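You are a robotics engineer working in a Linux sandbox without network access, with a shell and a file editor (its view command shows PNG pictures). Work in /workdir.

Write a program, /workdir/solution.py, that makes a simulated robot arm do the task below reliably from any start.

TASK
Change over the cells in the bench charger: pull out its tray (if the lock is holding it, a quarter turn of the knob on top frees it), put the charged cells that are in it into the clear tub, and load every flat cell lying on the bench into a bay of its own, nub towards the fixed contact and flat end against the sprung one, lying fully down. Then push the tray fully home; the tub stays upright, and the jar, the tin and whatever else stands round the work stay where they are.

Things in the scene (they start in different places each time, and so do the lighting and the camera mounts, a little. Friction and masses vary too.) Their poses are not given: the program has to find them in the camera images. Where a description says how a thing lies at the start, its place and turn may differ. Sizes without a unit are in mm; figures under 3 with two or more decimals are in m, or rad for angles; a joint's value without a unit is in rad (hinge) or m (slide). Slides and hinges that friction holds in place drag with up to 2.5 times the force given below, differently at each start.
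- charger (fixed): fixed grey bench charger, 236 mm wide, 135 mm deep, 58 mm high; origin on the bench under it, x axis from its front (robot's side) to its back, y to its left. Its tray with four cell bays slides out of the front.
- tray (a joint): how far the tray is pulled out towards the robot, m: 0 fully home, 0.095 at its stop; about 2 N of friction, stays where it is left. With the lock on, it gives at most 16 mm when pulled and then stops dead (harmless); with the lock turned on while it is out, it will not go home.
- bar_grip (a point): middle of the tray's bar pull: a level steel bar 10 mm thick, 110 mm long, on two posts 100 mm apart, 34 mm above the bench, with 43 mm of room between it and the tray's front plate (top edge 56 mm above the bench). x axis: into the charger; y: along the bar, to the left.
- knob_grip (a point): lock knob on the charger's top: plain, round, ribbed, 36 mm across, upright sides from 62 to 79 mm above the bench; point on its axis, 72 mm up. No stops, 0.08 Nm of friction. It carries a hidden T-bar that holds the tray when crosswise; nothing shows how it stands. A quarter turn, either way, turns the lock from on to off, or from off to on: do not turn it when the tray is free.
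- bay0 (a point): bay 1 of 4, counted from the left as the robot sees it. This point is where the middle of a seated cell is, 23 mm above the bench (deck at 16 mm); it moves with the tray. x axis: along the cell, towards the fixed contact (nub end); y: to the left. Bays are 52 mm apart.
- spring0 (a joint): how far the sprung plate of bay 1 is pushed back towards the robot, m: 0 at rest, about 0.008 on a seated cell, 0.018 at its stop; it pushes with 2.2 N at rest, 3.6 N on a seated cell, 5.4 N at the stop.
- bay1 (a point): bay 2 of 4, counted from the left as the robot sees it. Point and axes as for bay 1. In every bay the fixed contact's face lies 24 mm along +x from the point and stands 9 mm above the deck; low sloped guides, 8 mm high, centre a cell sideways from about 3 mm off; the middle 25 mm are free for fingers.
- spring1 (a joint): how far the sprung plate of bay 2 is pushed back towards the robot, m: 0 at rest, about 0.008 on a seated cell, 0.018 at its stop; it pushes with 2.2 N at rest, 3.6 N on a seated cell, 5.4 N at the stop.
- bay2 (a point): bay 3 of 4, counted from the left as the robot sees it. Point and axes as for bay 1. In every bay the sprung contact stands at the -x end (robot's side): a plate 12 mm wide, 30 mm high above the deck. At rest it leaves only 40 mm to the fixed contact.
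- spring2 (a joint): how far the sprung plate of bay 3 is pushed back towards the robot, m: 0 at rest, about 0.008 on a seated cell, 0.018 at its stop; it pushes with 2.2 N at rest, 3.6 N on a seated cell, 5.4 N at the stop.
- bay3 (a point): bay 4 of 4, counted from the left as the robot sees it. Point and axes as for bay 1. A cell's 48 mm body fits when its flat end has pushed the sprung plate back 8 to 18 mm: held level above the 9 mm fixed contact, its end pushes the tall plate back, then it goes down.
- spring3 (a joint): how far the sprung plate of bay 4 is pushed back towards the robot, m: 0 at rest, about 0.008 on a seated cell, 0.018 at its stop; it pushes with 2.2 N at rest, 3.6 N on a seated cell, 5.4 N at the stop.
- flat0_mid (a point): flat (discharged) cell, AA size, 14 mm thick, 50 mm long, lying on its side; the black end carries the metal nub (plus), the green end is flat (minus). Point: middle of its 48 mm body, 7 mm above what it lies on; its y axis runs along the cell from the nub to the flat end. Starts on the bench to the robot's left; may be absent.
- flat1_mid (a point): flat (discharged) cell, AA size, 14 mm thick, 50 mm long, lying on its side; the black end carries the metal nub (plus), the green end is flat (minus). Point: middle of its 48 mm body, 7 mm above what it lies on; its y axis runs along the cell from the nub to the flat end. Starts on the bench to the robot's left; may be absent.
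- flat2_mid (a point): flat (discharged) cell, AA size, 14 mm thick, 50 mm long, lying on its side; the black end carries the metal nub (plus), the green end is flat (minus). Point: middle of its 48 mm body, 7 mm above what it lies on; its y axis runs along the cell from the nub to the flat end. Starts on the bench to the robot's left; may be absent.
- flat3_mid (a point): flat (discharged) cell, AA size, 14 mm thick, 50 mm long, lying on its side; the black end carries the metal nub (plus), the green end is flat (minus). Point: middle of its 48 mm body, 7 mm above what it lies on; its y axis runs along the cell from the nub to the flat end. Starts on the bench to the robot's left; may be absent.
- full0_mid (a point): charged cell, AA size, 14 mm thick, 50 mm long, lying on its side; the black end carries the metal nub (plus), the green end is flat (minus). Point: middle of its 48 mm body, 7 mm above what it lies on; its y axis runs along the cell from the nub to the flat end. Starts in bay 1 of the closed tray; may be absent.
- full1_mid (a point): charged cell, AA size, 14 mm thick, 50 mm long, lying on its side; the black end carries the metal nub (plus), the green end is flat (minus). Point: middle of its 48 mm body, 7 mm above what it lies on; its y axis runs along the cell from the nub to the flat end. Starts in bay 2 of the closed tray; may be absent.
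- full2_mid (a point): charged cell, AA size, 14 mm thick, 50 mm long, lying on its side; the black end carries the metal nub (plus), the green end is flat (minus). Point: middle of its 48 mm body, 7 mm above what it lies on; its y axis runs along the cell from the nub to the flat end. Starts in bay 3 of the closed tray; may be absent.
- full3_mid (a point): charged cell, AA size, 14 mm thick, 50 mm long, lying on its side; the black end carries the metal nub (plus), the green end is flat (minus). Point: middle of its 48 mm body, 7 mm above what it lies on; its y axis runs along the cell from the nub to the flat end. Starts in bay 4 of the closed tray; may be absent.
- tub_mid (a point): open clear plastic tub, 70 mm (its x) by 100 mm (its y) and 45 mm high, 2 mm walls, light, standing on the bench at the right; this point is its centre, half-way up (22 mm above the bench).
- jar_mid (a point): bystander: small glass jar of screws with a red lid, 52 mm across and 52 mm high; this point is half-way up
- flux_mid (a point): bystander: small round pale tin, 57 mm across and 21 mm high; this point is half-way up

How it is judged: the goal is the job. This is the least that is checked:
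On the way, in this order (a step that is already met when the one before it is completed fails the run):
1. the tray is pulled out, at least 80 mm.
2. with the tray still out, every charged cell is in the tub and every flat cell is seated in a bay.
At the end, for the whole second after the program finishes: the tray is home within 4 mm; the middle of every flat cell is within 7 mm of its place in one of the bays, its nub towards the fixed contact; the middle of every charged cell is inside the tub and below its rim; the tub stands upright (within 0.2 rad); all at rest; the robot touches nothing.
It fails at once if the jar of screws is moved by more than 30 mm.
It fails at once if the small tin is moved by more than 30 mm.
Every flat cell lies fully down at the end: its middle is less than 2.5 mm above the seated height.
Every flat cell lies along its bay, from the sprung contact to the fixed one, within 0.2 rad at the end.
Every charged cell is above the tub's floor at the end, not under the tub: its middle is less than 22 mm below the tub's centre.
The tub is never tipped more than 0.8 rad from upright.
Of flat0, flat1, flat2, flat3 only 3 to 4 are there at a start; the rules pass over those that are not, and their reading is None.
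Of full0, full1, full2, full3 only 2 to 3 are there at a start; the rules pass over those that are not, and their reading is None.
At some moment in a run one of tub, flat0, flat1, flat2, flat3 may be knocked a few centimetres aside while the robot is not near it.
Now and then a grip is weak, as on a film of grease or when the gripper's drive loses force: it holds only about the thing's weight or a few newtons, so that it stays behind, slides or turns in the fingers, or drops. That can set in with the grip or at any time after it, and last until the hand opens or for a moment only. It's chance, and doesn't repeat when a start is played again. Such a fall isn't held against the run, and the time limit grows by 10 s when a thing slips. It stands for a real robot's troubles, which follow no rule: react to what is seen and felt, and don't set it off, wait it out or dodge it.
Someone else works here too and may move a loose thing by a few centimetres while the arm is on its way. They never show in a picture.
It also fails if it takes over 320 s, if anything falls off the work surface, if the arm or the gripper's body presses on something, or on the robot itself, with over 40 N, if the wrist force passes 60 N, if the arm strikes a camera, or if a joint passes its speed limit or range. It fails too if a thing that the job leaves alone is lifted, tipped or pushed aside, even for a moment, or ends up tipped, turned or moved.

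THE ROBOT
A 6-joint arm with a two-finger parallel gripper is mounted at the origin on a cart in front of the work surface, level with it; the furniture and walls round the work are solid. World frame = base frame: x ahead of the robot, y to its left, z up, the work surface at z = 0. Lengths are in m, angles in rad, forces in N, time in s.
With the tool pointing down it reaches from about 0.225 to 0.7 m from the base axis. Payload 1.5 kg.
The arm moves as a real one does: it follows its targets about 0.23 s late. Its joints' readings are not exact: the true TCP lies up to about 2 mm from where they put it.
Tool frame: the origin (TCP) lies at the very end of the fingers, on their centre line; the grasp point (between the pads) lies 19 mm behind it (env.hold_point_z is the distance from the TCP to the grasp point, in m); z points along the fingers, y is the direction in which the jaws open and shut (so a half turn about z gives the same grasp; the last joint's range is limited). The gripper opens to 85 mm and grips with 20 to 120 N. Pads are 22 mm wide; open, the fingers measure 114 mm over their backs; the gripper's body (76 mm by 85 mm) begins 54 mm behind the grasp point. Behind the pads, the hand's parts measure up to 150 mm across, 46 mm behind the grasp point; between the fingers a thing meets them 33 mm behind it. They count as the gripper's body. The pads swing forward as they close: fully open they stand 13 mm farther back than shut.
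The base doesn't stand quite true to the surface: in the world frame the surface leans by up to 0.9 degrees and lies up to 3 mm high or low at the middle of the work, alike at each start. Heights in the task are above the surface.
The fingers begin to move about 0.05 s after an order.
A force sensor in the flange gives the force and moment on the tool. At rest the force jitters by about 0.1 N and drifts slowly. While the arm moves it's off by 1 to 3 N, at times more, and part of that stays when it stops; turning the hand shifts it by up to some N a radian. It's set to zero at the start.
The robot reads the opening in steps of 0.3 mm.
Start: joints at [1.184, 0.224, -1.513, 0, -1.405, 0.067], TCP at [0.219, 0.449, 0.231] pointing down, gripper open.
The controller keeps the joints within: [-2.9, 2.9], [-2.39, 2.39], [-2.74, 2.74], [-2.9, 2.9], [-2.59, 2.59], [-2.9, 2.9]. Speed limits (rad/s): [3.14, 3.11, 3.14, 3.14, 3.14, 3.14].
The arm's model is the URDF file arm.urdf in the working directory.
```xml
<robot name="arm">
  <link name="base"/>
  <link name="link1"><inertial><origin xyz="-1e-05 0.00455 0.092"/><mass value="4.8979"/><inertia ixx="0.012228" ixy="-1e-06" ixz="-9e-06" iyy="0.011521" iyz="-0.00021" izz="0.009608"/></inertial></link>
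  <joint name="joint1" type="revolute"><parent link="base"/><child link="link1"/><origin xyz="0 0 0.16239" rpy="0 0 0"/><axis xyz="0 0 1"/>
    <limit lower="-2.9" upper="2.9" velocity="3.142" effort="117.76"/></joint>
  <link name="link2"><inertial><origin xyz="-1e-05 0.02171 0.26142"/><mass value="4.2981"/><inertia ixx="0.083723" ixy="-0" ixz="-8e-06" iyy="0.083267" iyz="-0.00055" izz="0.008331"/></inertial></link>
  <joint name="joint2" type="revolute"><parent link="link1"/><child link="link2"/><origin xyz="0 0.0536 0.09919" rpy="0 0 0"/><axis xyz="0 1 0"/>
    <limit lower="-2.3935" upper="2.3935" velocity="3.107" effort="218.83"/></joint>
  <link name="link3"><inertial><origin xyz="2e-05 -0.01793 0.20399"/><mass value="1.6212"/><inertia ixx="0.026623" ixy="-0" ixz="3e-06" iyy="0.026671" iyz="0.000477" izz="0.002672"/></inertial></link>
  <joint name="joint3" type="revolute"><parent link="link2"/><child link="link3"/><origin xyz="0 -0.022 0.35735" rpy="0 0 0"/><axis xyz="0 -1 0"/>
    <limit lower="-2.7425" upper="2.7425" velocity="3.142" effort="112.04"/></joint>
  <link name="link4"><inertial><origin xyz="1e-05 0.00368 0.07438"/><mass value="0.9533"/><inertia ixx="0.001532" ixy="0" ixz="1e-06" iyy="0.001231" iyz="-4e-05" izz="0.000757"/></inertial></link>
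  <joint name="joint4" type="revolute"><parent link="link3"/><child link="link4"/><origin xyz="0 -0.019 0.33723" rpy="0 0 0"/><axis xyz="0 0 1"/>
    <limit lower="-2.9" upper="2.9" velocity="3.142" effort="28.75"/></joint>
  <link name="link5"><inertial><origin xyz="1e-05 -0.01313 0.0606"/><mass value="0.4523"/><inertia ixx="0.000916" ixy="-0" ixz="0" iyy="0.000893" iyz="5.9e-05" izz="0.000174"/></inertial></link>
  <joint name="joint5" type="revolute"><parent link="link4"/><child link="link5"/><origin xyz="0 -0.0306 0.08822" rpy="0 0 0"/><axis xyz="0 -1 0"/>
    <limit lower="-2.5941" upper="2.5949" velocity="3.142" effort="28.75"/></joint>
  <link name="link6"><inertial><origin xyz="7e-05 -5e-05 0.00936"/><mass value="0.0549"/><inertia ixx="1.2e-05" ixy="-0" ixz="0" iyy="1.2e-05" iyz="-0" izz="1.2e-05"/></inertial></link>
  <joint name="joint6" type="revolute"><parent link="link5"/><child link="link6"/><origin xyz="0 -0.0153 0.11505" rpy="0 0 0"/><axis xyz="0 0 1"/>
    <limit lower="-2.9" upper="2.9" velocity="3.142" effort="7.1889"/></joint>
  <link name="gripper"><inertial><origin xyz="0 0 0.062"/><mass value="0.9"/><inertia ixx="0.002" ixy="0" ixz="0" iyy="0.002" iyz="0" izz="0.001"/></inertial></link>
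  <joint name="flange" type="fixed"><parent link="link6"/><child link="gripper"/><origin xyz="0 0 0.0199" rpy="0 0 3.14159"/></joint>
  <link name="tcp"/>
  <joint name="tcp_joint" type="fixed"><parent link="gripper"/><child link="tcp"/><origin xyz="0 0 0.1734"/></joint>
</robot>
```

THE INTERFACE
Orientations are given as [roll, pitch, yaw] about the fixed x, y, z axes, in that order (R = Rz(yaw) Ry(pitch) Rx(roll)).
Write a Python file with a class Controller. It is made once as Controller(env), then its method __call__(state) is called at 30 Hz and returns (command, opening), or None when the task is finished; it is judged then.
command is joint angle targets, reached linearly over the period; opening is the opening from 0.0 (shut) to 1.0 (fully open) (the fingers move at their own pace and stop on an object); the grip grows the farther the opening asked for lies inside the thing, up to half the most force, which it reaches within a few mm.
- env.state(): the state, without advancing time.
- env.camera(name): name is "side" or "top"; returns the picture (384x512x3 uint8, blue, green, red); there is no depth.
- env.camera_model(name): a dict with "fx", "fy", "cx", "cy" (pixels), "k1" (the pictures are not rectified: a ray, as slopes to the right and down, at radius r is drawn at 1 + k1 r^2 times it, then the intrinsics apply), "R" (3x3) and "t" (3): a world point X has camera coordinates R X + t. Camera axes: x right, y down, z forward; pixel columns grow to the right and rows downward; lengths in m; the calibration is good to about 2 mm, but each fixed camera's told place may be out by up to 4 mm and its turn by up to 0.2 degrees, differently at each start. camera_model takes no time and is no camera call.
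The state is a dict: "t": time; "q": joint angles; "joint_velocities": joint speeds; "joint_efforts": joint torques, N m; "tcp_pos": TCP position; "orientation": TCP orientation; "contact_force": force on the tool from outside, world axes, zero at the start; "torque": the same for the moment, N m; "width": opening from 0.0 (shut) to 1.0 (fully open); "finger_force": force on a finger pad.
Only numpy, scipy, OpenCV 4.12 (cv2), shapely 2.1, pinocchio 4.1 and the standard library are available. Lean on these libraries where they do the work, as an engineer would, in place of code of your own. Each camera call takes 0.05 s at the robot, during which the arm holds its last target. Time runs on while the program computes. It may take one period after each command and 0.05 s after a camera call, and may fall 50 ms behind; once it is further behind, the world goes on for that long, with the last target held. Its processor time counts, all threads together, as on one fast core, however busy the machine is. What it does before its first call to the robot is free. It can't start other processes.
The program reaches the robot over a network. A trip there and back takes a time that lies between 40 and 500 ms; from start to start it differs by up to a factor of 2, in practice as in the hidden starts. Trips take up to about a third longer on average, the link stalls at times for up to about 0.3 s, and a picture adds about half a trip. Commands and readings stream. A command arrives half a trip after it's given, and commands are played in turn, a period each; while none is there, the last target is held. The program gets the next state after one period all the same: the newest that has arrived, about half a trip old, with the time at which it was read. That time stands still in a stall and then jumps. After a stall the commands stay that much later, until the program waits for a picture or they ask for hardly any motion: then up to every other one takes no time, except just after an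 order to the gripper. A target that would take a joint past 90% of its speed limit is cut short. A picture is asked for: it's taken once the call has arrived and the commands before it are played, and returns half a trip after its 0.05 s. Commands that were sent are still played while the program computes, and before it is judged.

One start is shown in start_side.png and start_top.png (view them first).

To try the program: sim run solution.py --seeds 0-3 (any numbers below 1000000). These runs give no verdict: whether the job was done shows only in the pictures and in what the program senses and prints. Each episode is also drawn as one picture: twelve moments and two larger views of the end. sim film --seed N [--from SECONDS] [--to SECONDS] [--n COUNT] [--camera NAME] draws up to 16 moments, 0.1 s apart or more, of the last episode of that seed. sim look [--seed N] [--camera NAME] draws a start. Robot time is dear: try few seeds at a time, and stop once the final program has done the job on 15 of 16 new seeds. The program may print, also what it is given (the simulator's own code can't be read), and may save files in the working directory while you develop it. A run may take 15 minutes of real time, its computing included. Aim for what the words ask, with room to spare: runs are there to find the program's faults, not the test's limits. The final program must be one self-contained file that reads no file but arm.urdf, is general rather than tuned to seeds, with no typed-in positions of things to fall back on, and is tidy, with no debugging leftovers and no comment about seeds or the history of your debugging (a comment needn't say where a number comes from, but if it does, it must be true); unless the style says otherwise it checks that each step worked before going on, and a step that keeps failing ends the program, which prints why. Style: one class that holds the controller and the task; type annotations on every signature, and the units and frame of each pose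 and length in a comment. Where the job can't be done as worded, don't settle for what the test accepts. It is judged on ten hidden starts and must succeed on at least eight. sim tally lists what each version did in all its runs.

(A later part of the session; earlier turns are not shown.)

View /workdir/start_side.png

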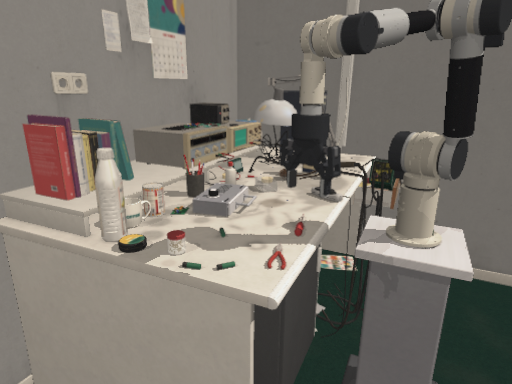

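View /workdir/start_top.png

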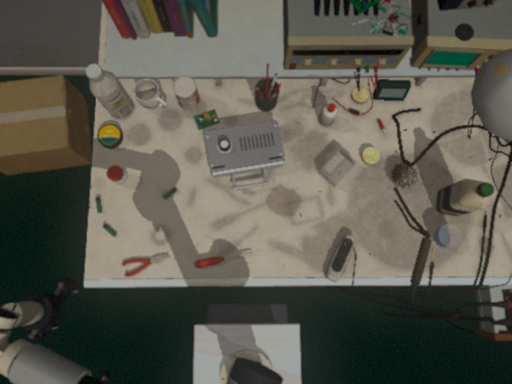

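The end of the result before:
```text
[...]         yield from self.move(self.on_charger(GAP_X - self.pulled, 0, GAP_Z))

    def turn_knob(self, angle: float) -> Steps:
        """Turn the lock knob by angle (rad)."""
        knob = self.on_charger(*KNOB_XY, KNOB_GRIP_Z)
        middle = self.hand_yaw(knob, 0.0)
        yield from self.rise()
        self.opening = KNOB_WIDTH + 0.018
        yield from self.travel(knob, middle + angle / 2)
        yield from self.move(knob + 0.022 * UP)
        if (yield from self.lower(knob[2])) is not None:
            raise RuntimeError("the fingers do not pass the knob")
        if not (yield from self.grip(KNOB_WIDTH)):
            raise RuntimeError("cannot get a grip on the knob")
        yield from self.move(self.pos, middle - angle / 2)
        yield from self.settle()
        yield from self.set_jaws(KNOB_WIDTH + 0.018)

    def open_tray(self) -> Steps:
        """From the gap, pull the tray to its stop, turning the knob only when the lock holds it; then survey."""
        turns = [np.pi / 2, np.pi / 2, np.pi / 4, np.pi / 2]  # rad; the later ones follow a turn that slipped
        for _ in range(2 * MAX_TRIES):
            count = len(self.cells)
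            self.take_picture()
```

```bash
cd /workdir; md5sum solution.py; time sim run solution.py --seeds 2000-2007 | tee dev/final1.log
```

```text
c23ef1065cc4d3dd26bc51499c4ea5e3  solution.py
seed 2000: ran (204.72 s, 0.72 s of it while the program computed)
  peaks (forces smoothed over 0.04 s; joint_speed as a share of its limit): {'wrist_N': 27.0, 'joint_speed': 0.59}; upsets: ['flat0 was moved 18 mm at 1.8 s', 'flat0 knocked at 55.8 s']
  printed:
      14.6 s  charger felt [-3.9 -2.3 -1.6] mm from where it was seen
      16.9 s  the tray is 8.4 mm out
      19.1 s  the tray is -0.0 mm out
      38.4 s  the tray is 95.2 mm out
      41.0 s  3 of 3 charged cells to go
      86.5 s  3 charged cells taken out, 2.6 sleeves show in the tub
      86.5 s  0 of 4 flat cells seated
      96.6 s  the cell slipped out of the fingers
      98.7 s  0 of 4 flat cells seated
     120.5 s  the cell in bay 4 stands +0.5 mm from the seated height
     145.6 s  the cell in bay 3 stands +0.5 mm from the seated height
     167.5 s  the cell in bay 2 stands +0.4 mm from the seated height
     189.7 s  the cell in bay 1 stands +0.4 mm from the seated height
     191.9 s  4 of 4 flat cells seated
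     201.8 s  the tray is -0.0 mm out
     202.0 s  done
seed 2001: ran (192.87 s, 0.97 s of it while the program computed)
  peaks (forces smoothed over 0.04 s; joint_speed as a share of its limit): {'wrist_N': 23.31, 'joint_speed': 0.56}
  printed:
      14.7 s  charger felt [-1.9 -5.2 -1.8] mm from where it was seen
      17.6 s  the tray is 13.5 mm out
      19.9 s  the tray is 0.0 mm out
      37.5 s  the tray is 95.3 mm out
      40.0 s  3 of 3 charged cells to go
      78.4 s  3 charged cells taken out, 3.3 sleeves show in the tub
      78.4 s  0 of 3 flat cells seated
     101.7 s  the cell in bay 4 stands +0.4 mm from the seated height
     104.6 s  moving a cell to clear bench
     119.5 s  1 of 3 flat cells seated
     140.9 s  the cell in bay 3 stands +0.4 mm from the seated height
     143.7 s  moving a cell to clear bench
     157.4 s  2 of 3 flat cells seated
     178.9 s  the cell in bay 2 stands +0.5 mm from the seated height
     181.3 s  3 of 3 flat cells seated
     190.1 s  the tray is -0.0 mm out
     190.3 s  done
seed 2002: ran (185.92 s, 0.81 s of it while the program computed)
  peaks (forces smoothed over 0.04 s; joint_speed as a share of its limit): {'wrist_N': 23.55, 'joint_speed': 0.53}
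  printed:
      14.4 s  charger felt [-2.1 -3.  -1.8] mm from where it was seen
      16.7 s  the tray is 7.3 mm out
      18.7 s  the tray is 0.0 mm out
      36.4 s  the tray is 95.2 mm out
      38.9 s  3 of 3 charged cells to go
      81.2 s  3 charged cells taken out, 3.4 sleeves show in the tub
      81.2 s  0 of 4 flat cells seated
     106.1 s  the cell in bay 4 stands +0.7 mm from the seated height
     128.8 s  the cell in bay 3 stands +0.6 mm from the seated height
     151.1 s  the cell in bay 2 stands +0.5 mm from the seated height
     171.6 s  the cell in bay 1 stands +0.3 mm from the seated height
     174.2 s  4 of 4 flat cells seated
     183.1 s  the tray is -0.0 mm out
     183.3 s  done
seed 2003: ran (162.66 s, 0.76 s of it while the program computed)
  peaks (forces smoothed over 0.04 s; joint_speed as a share of its limit): {'wrist_N': 23.36, 'joint_speed': 0.58}
  printed:
      14.6 s  charger felt [ 1.1  1.2 -1.8] mm from where it was seen
      21.9 s  the tray is 95.2 mm out
      24.5 s  2 of 2 charged cells to go
      54.4 s  2 charged cells taken out, 2.3 sleeves show in the tub
      54.4 s  0 of 4 flat cells seated
      79.5 s  the cell in bay 4 stands +0.5 mm from the seated height
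     102.2 s  the cell in bay 3 stands +0.5 mm from the seated height
     125.0 s  the cell in bay 2 stands +0.4 mm from the seated height
     148.3 s  the cell in bay 1 stands +0.4 mm from the seated height
     150.9 s  4 of 4 flat cells seated
     159.9 s  the tray is -0.0 mm out
     160.1 s  done
seed 2004: ran (218.67 s, 1.04 s of it while the program computed)
  peaks (forces smoothed over 0.04 s; joint_speed as a share of its limit): {'wrist_N': 29.3, 'joint_speed': 0.5}; upsets: ['flat0 was moved 35 mm at 2.0 s', 'tub knocked at 41.7 s']
  printed:
      15.6 s  charger felt [-2.7 -0.8 -1.4] mm from where it was seen
      24.8 s  the tray is 13.4 mm out
      27.2 s  the tray is -0.0 mm out
      45.6 s  the tray is 95.2 mm out
      48.0 s  3 of 3 charged cells to go
      67.0 s  the cell slipped out of the fingers
      69.2 s  2 of 3 charged cells to go
      75.3 s  the cell slipped out of the fingers
      77.6 s  2 of 3 charged cells to go
     105.3 s  3 charged cells taken out, 3.0 sleeves show in the tub
     105.3 s  0 of 4 flat cells seated
     131.2 s  the cell in bay 4 stands +0.6 mm from the seated height
     155.8 s  the cell in bay 3 stands +0.5 mm from the seated height
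     178.9 s  the cell in bay 2 stands +0.4 mm from the seated height
     202.5 s  the cell in bay 1 stands +0.3 mm from the seated height
     204.8 s  4 of 4 flat cells seated
     215.7 s  the tray is -0.0 mm out
     215.9 s  done
seed 2005: ran (174.72 s, 0.83 s of it while the program computed)
  peaks (forces smoothed over 0.04 s; joint_speed as a share of its limit): {'wrist_N': 30.24, 'joint_speed': 0.54}; upsets: ['flat0 was moved 27 mm at 1.8 s', 'tub knocked at 27.4 s']
  printed:
      13.3 s  charger felt [-3.  -1.6 -1.9] mm from where it was seen
      19.1 s  the tray is 95.2 mm out
      21.6 s  3 of 3 charged cells to go
      29.5 s  the tub has been moved
      65.0 s  3 charged cells taken out, 3.5 sleeves show in the tub
      65.0 s  0 of 3 flat cells seated
      88.7 s  the cell in bay 4 stands +0.5 mm from the seated height
      96.6 s  the cell slipped out of the fingers
      98.8 s  1 of 3 flat cells seated
     109.8 s  the cell is not firm and level in the fingers
     119.1 s  1 of 3 flat cells seated
     138.5 s  the cell in bay 3 stands +0.5 mm from the seated height
     160.9 s  the cell in bay 2 stands +0.4 mm from the seated height
     163.3 s  3 of 3 flat cells seated
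     171.9 s  the tray is 0.0 mm out
     172.1 s  done
seed 2006: ran (204.03 s, 1.05 s of it while the program computed)
  peaks (forces smoothed over 0.04 s; joint_speed as a share of its limit): {'wrist_N': 25.52, 'joint_speed': 0.52}; upsets: ['flat1 knocked at 51.6 s', 'flat0 was moved 24 mm at 67.9 s']
  printed:
      14.5 s  charger felt [-8.1  0.  -1.6] mm from where it was seen
      16.9 s  the tray is 7.2 mm out
      19.1 s  the tray is 0.0 mm out
      36.6 s  the tray is 95.2 mm out
      39.0 s  2 of 2 charged cells to go
      66.0 s  2 charged cells taken out, 2.1 sleeves show in the tub
      66.0 s  0 of 4 flat cells seated
      90.3 s  the cell in bay 4 stands +0.6 mm from the seated height
     112.9 s  the cell in bay 3 stands +0.5 mm from the seated height
     122.5 s  the grip has gone weak: putting the cell back
     127.5 s  2 of 4 flat cells seated
     149.1 s  the cell in bay 2 stands +0.4 mm from the seated height
     151.3 s  moving a cell to clear bench
     167.9 s  3 of 4 flat cells seated
     189.7 s  the cell in bay 1 stands +0.4 mm from the seated height
     191.9 s  4 of 4 flat cells seated
     201.2 s  the tray is 0.0 mm out
     201.4 s  done
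seed 2007: ran (169.31 s, 0.94 s of it while the program computed)
  peaks (forces smoothed over 0.04 s; joint_speed as a share of its limit): {'wrist_N': 23.69, 'joint_speed': 0.53}; upsets: ['flat0 was moved 34 mm at 2.3 s', 'flat0 knocked at 36.9 s']
  printed:
      14.6 s  charger felt [-2.8 -1.9 -1.6] mm from where it was seen
      17.1 s  the tray is 7.0 mm out
      19.2 s  the tray is 0.0 mm out
      36.7 s  the tray is 95.2 mm out
      39.1 s  2 of 2 charged cells to go
      69.2 s  2 charged cells taken out, 2.1 sleeves show in the tub
      69.2 s  0 of 3 flat cells seated
      94.8 s  the cell in bay 4 stands +0.4 mm from the seated height
     116.1 s  the cell in bay 3 stands +0.4 mm from the seated height
     118.5 s  moving a cell to clear bench
     133.6 s  2 of 3 flat cells seated
     155.1 s  the cell in bay 2 stands +0.4 mm from the seated height
     157.3 s  3 of 3 flat cells seated
     166.5 s  the tray is -0.0 mm out
     166.7 s  done
seed 2000 drawn, picture: /workdir/pics/film_77_2000.png
seed 2001 drawn, picture: /workdir/pics/film_77_2001.png
seed 2002 drawn, picture: /workdir/pics/film_77_2002.png
seed 2003 drawn, picture: /workdir/pics/film_77_2003.png
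seed 2004 drawn, picture: /workdir/pics/film_77_2004.png
seed 2005 drawn, picture: /workdir/pics/film_77_2005.png
seed 2006 drawn, picture: /workdir/pics/film_77_2006.png
seed 2007 drawn, picture: /workdir/pics/film_77_2007.png
8 run

real	20m11.039s
user	0m0.087s
sys	0m0.023s
```

```bash
cd /workdir; time sim run solution.py --seeds 2008-2015 | tee dev/final2.log
```

```text
seed 2008: ran (148.3 s, 0.66 s of it while the program computed)
  peaks (forces smoothed over 0.04 s; joint_speed as a share of its limit): {'wrist_N': 27.81, 'joint_speed': 0.45}; upsets: ['tub knocked at 11.1 s']
  printed:
      15.7 s  charger felt [ 1.   3.5 -1.6] mm from where it was seen
      21.5 s  the tray is 95.2 mm out
      23.8 s  2 of 2 charged cells to go
      50.7 s  2 charged cells taken out, 2.2 sleeves show in the tub
      50.7 s  0 of 3 flat cells seated
      75.8 s  the cell in bay 4 stands +0.6 mm from the seated height
      98.1 s  the cell in bay 3 stands +0.6 mm from the seated height
     107.6 s  the grip has gone weak: putting the cell back
     113.1 s  2 of 3 flat cells seated
     133.8 s  the cell in bay 2 stands +0.4 mm from the seated height
     136.1 s  3 of 3 flat cells seated
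     145.5 s  the tray is -0.0 mm out
     145.7 s  done
seed 2009: ran (196.41 s, 0.88 s of it while the program computed)
  peaks (forces smoothed over 0.04 s; joint_speed as a share of its limit): {'wrist_N': 23.83, 'joint_speed': 0.58}; upsets: ['flat0 was moved 31 mm at 1.7 s', 'flat2 knocked at 46.9 s']
  printed:
      14.7 s  charger felt [ 0.8 -3.  -1.7] mm from where it was seen
      17.2 s  the tray is 7.4 mm out
      19.4 s  the tray is -0.0 mm out
      36.4 s  the tray is 95.2 mm out
      38.8 s  3 of 3 charged cells to go
      56.8 s  the cell slipped out of the fingers
      59.2 s  2 of 3 charged cells to go
      77.2 s  the cell slipped out of the fingers
      79.5 s  1 of 3 charged cells to go
      93.7 s  3 charged cells taken out, 3.4 sleeves show in the tub
      93.7 s  0 of 4 flat cells seated
     117.7 s  the cell in bay 4 stands +0.6 mm from the seated height
     138.3 s  the cell in bay 3 stands +0.5 mm from the seated height
     160.9 s  the cell in bay 2 stands +0.5 mm from the seated height
     182.1 s  the cell in bay 1 stands +0.4 mm from the seated height
     184.5 s  4 of 4 flat cells seated
     193.6 s  the tray is -0.0 mm out
     193.8 s  done
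seed 2010: ran (159.23 s, 0.84 s of it while the program computed)
  peaks (forces smoothed over 0.04 s; joint_speed as a share of its limit): {'wrist_N': 27.57, 'joint_speed': 0.55}; upsets: ['tub knocked at 31.3 s']
  printed:
      15.8 s  charger felt [ 2.2 -2.6 -1.6] mm from where it was seen
      21.9 s  the tray is 95.2 mm out
      24.3 s  3 of 3 charged cells to go
      31.9 s  the tub has been moved
      64.3 s  3 charged cells taken out, 3.2 sleeves show in the tub
      64.3 s  0 of 3 flat cells seated
      74.5 s  the grip has gone weak: putting the cell back
      80.2 s  0 of 3 flat cells seated
     101.5 s  the cell in bay 4 stands +0.4 mm from the seated height
     122.5 s  the cell in bay 3 stands +0.4 mm from the seated height
     144.5 s  the cell in bay 2 stands +0.4 mm from the seated height
     146.9 s  3 of 3 flat cells seated
     156.3 s  the tray is -0.0 mm out
     156.5 s  done
seed 2011: ran (176.1 s, 0.96 s of it while the program computed)
  peaks (forces smoothed over 0.04 s; joint_speed as a share of its limit): {'wrist_N': 25.78, 'joint_speed': 0.45}; upsets: ['flat0 was moved 30 mm at 1.8 s', 'flat3 knocked at 44.8 s']
  printed:
      14.5 s  charger felt [-1.7  1.1 -1.7] mm from where it was seen
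      23.1 s  the tray is 6.9 mm out
      25.2 s  the tray is -0.0 mm out
      42.9 s  the tray is 95.1 mm out
      45.2 s  3 of 3 charged cells to go
      76.4 s  the cell slipped out of the fingers
      78.7 s  1 of 3 charged cells to go
      93.4 s  3 charged cells taken out, 3.1 sleeves show in the tub
      93.4 s  0 of 3 flat cells seated
     117.8 s  the cell in bay 4 stands +0.6 mm from the seated height
     140.8 s  the cell in bay 3 stands +0.5 mm from the seated height
     162.1 s  the cell in bay 2 stands +0.5 mm from the seated height
     164.3 s  3 of 3 flat cells seated
     173.3 s  the tray is -0.0 mm out
     173.5 s  done
seed 2012: ran (143.73 s, 0.98 s of it while the program computed)
  peaks (forces smoothed over 0.04 s; joint_speed as a share of its limit): {'wrist_N': 23.92, 'joint_speed': 0.56}; upsets: ['flat2 knocked at 60.3 s']
  printed:
      14.1 s  charger felt [ 0.9  1.6 -1.9] mm from where it was seen
      19.7 s  the tray is 95.3 mm out
      22.3 s  2 of 2 charged cells to go
      48.6 s  2 charged cells taken out, 2.0 sleeves show in the tub
      48.6 s  0 of 3 flat cells seated
      71.7 s  the cell in bay 4 stands +0.5 mm from the seated height
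      92.0 s  the cell in bay 3 stands +0.5 mm from the seated height
      94.7 s  the cell is no longer where it was
      96.3 s  2 of 3 flat cells seated
      98.1 s  moving a cell to clear bench
     110.0 s  2 of 3 flat cells seated
     129.8 s  the cell in bay 2 stands +0.5 mm from the seated height
     132.2 s  3 of 3 flat cells seated
     140.9 s  the tray is -0.0 mm out
     141.1 s  done
seed 2013: ran (133.12 s, 0.84 s of it while the program computed)
  peaks (forces smoothed over 0.04 s; joint_speed as a share of its limit): {'wrist_N': 24.06, 'joint_speed': 0.47}; upsets: ['flat3 knocked at 40.7 s', 'flat0 was moved 24 mm at 51.2 s']
  printed:
      14.8 s  charger felt [-3.4  3.6 -1.8] mm from where it was seen
      20.9 s  the tray is 95.2 mm out
      23.3 s  2 of 2 charged cells to go
      49.2 s  2 charged cells taken out, 2.2 sleeves show in the tub
      49.2 s  0 of 3 flat cells seated
      72.4 s  the cell in bay 4 stands +0.6 mm from the seated height
      95.7 s  the cell in bay 3 stands +0.5 mm from the seated height
      98.3 s  the cell has been moved
     118.6 s  the cell in bay 2 stands +0.5 mm from the seated height
     121.0 s  3 of 3 flat cells seated
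     130.3 s  the tray is 0.0 mm out
     130.5 s  done
seed 2014: ran (186.49 s, 1.15 s of it while the program computed)
  peaks (forces smoothed over 0.04 s; joint_speed as a share of its limit): {'wrist_N': 30.24, 'joint_speed': 0.54}; upsets: ['flat0 was moved 28 mm at 12.4 s', 'flat2 knocked at 51.3 s']
  printed:
      14.9 s  charger felt [-0.9  5.4 -1.7] mm from where it was seen
      20.7 s  the tray is 95.2 mm out
      23.3 s  2 of 2 charged cells to go
      49.8 s  2 charged cells taken out, 2.0 sleeves show in the tub
      49.8 s  0 of 4 flat cells seated
      52.7 s  the cell has been moved
      74.2 s  the cell in bay 4 stands +0.5 mm from the seated height
      83.8 s  the grip has gone weak: putting the cell back
      88.9 s  1 of 4 flat cells seated
     111.8 s  the cell in bay 3 stands +0.5 mm from the seated height
     123.8 s  the cell is not firm and level in the fingers
     132.4 s  2 of 4 flat cells seated
     152.7 s  the cell in bay 2 stands +0.4 mm from the seated height
     172.4 s  the cell in bay 1 stands +0.4 mm from the seated height
     174.8 s  4 of 4 flat cells seated
     183.7 s  the tray is -0.1 mm out
     183.9 s  done
seed 2015: ran (158.01 s, 0.66 s of it while the program computed)
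  peaks (forces smoothed over 0.04 s; joint_speed as a share of its limit): {'wrist_N': 23.61, 'joint_speed': 0.47}; upsets: ['flat0 was moved 31 mm at 1.6 s']
  printed:
      14.0 s  charger felt [-5.4 -0.4 -1.7] mm from where it was seen
      19.7 s  the tray is 95.4 mm out
      22.1 s  2 of 2 charged cells to go
      50.7 s  2 charged cells taken out, 2.2 sleeves show in the tub
      50.7 s  0 of 4 flat cells seated
      74.3 s  the cell in bay 4 stands +0.4 mm from the seated height
      96.3 s  the cell in bay 3 stands +0.5 mm from the seated height
     103.1 s  the grip is weak
     119.4 s  the cell in bay 2 stands +0.5 mm from the seated height
     143.7 s  the cell in bay 1 stands +0.6 mm from the seated height
     146.0 s  4 of 4 flat cells seated
     155.1 s  the tray is -0.0 mm out
     155.3 s  done
seed 2008 drawn, picture: /workdir/pics/film_85_2008.png
seed 2009 drawn, picture: /workdir/pics/film_85_2009.png
seed 2010 drawn, picture: /workdir/pics/film_85_2010.png
seed 2011 drawn, picture: /workdir/pics/film_85_2011.png
seed 2012 drawn, picture: /workdir/pics/film_85_2012.png
seed 2013 drawn, picture: /workdir/pics/film_85_2013.png
seed 2014 drawn, picture: /workdir/pics/film_85_2014.png
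seed 2015 drawn, picture: /workdir/pics/film_85_2015.png
8 run

real	21m3.005s
user	0m0.076s
sys	0m0.062s
```

```bash
cd /workdir; python3 - <<'E'
import re,subprocess,cv2
t=open('dev/final1.log').read()+open('dev/final2.log').read()
for blk in re.split(r'(?m)^(?=seed \d+:)',t)[1:]:
    s=re.match(r'seed (\d+)',blk)[1]; T=re.findall(r'([\d.]+) s  (\d) of \2 flat cells seated',blk)[-1][0]
    o=subprocess.run(f'sim film --seed {s} --from 0 --to {T} --n 2 --camera top',shell=True,capture_output=True,text=True); p=re.search(r'/workdir\S+png',o.stdout)
    im=cv2.imread(p[0]); cv2.imwrite(f'dev/chk_{s}.png',im); print(s,T,im.shape)
E
sim tally | tail -8; md5sum solution.py
```

View /workdir/dev/chk_2000.png

```text
2000 191.9 (450, 1200, 3)
2001 181.3 (450, 1200, 3)
2002 174.2 (450, 1200, 3)
2003 150.9 (450, 1200, 3)
2004 204.8 (450, 1200, 3)
2005 163.3 (450, 1200, 3)
2006 191.9 (450, 1200, 3)
2007 157.3 (450, 1200, 3)
2008 136.1 (450, 1200, 3)
2009 184.5 (450, 1200, 3)
2010 146.9 (450, 1200, 3)
2011 164.3 (450, 1200, 3)
2012 132.2 (450, 1200, 3)
2013 121.0 (450, 1200, 3)
2014 174.8 (450, 1200, 3)
2015 146.0 (450, 1200, 3)
version 5, dev/wrapped.py: 3 runs, on seeds 1-3; peak wrist force 52 N, highest fall 18 mm, largest shift of a thing to be left alone 0 mm
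version 6, dev/wrapped.py: 4 runs, on seeds 3,6,11,15; peak wrist force 29 N, highest fall 18 mm, largest shift of a thing to be left alone 0 mm
version 7, dev/wrapped.py: 4 runs, on seeds 0,3,6,11; peak wrist force 27 N, highest fall 60 mm, largest shift of a thing to be left alone 0 mm
version 8, dev/wrapped.py: 3 runs, on seeds 0,6,11; peak wrist force 28 N, highest fall 77 mm, largest shift of a thing to be left alone 0 mm
version 9, dev/wrapped.py: 1 runs, on seeds 0; peak wrist force 23 N, highest fall 0 mm, largest shift of a thing to be left alone 0 mm
version 10, dev/cap.py: 32 runs, on seeds 100-131; peak wrist force 0 N, highest fall 0 mm, largest shift of a thing to be left alone 0 mm
version 11, dev/wrapped.py: 4 runs, on seeds 111,125-126,131; peak wrist force 36 N, highest fall 15 mm, largest shift of a thing to be left alone 0 mm
version 12, solution.py as it stands: 16 runs, on seeds 2000-2015; peak wrist force 30 N, highest fall 20 mm, largest shift of a thing to be left alone 0 mm
c23ef1065cc4d3dd26bc51499c4ea5e3  solution.py
```

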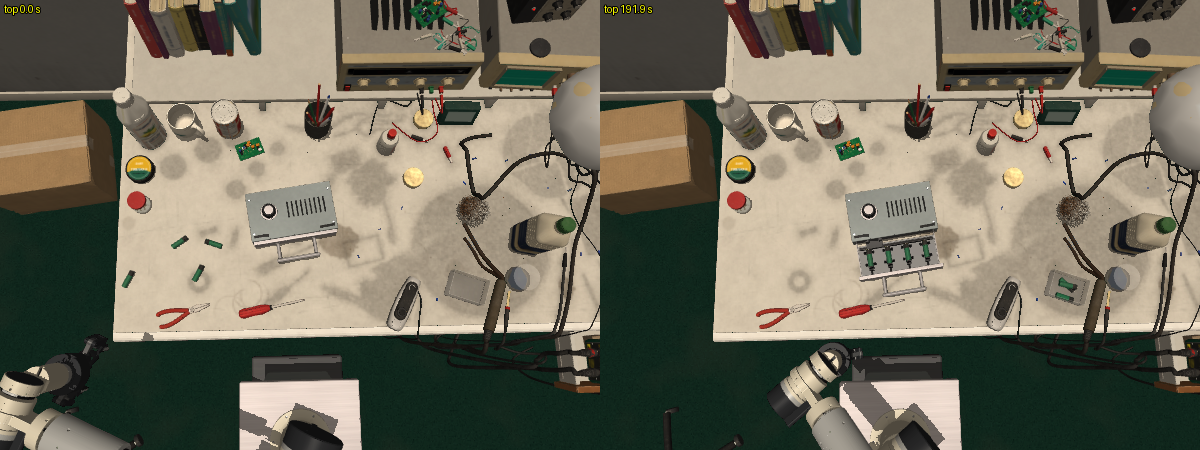

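```bash
cd /workdir; python3 - <<'E'
import cv2,numpy as np,glob
A=[];B=[]
for s in range(2000,2016):
    im=cv2.resize(cv2.imread(f'dev/chk_{s}.png')[160:335,710:1110],None,fx=2.3,fy=2.3,interpolation=cv2.INTER_CUBIC); cv2.putText(im,str(s),(20,385),0,0.8,(255,0,0),2); A.append(im)
    f=[g for g in glob.glob(f'pics/film_*_{s}.png') if cv2.imread(g).shape[0]>1000][0]
    im=cv2.resize(cv2.imread(f)[860:1000,760:1000],None,fx=2,fy=2,interpolation=cv2.INTER_CUBIC); cv2.putText(im,str(s),(5,270),0,0.7,(255,0,0),2); B.append(im)
for k in range(2): cv2.imwrite(f'pics/o{k}.png',np.vstack([np.hstack(A[8*k+2*i:8*k+2*i+2]) for i in range(4)]))
cv2.imwrite('pics/e0.png',np.vstack([np.hstack(B[4*i:4*i+4]) for i in range(4)]))
E
```

View /workdir/pics/o0.png

View /workdir/pics/o1.png

View /workdir/pics/e0.png

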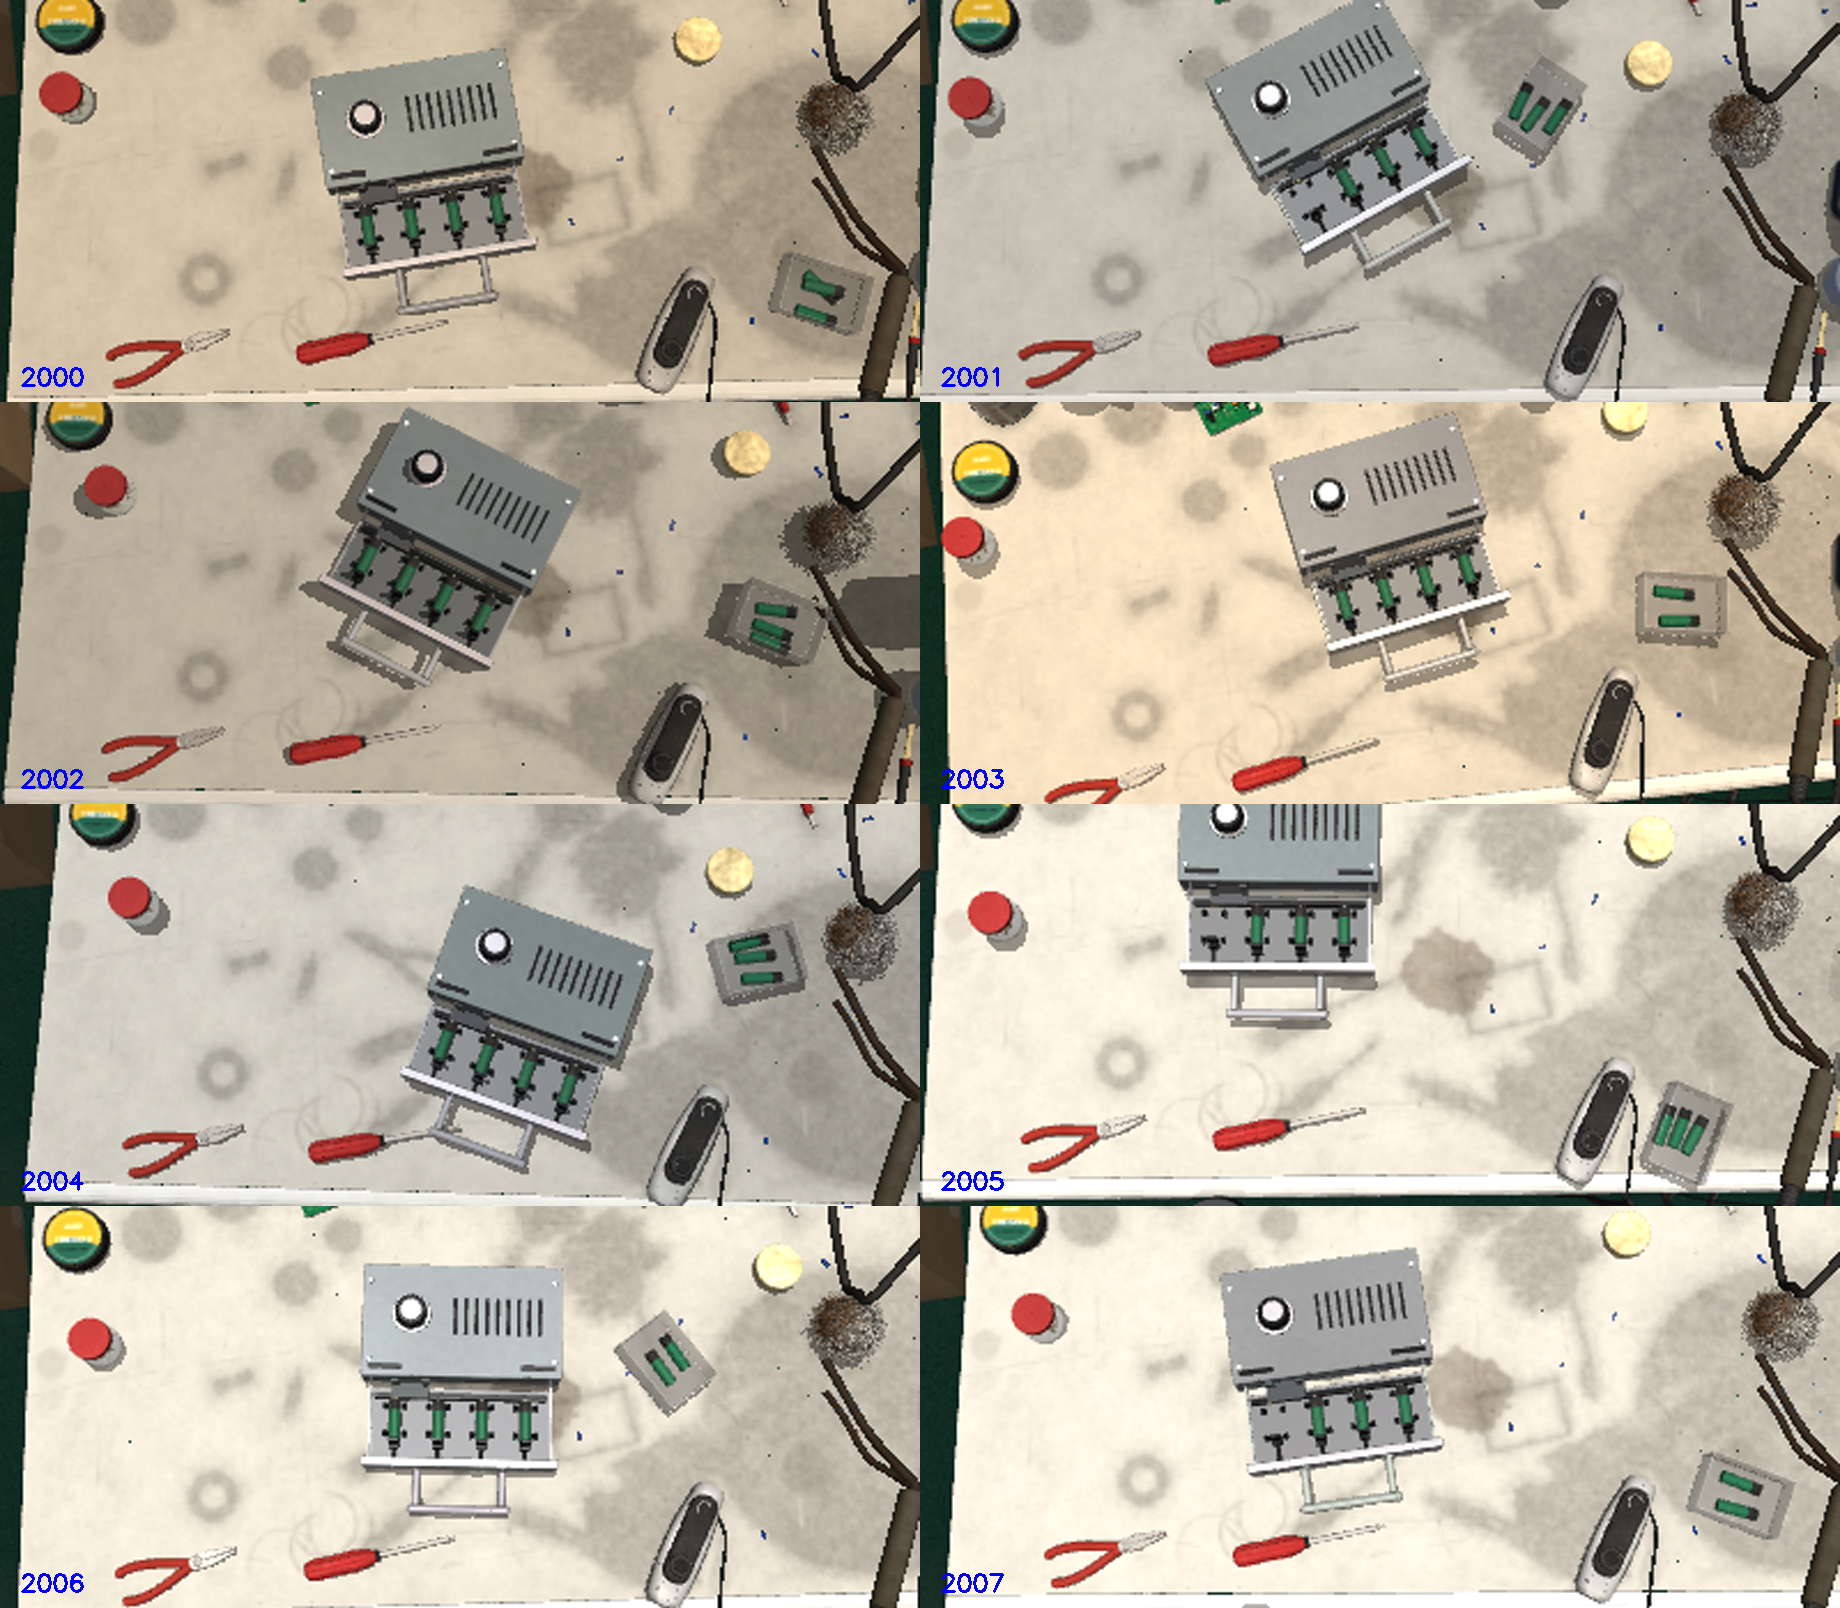

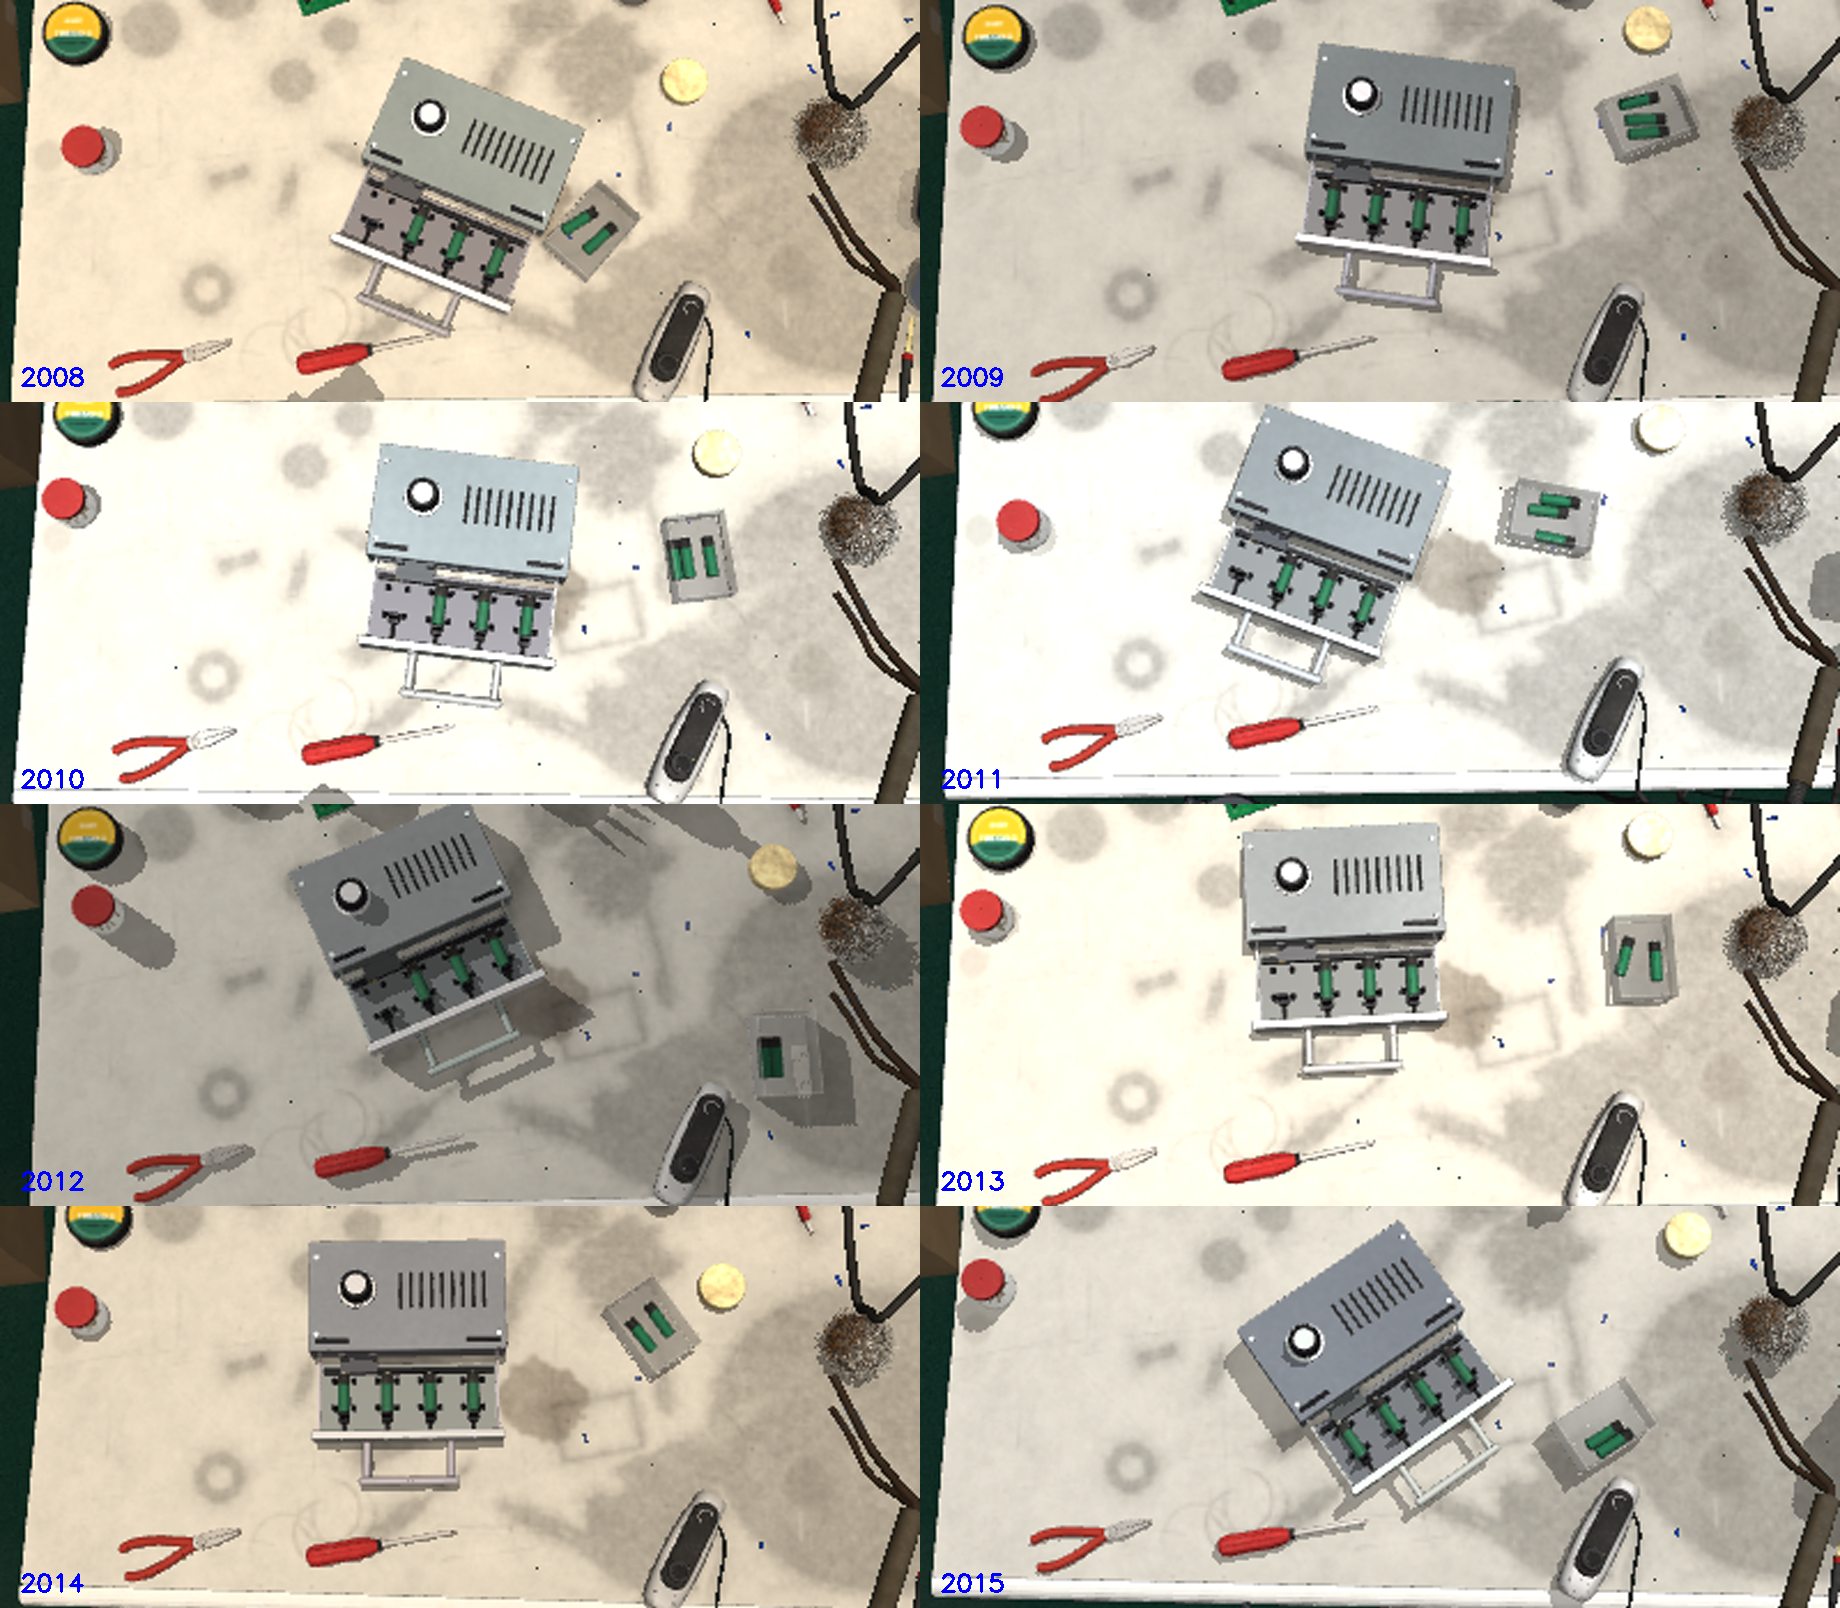

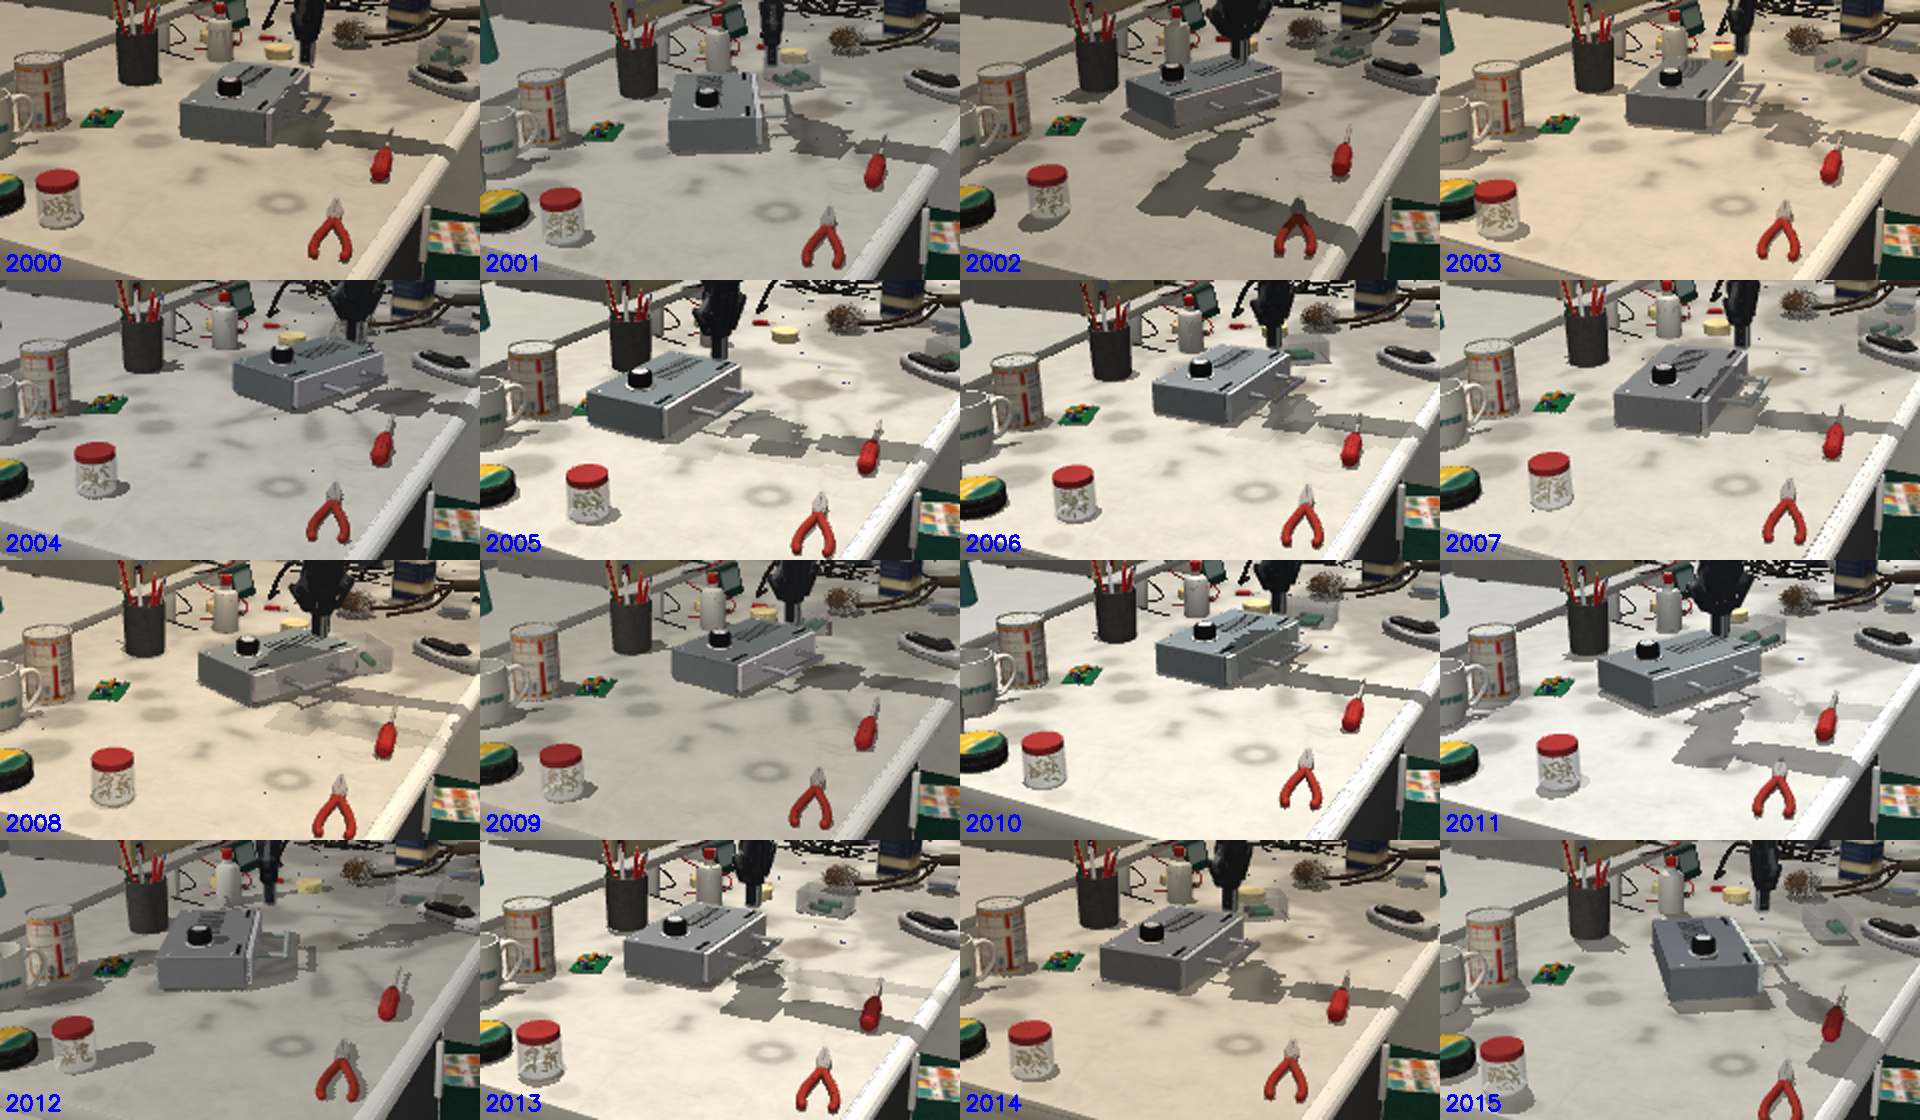

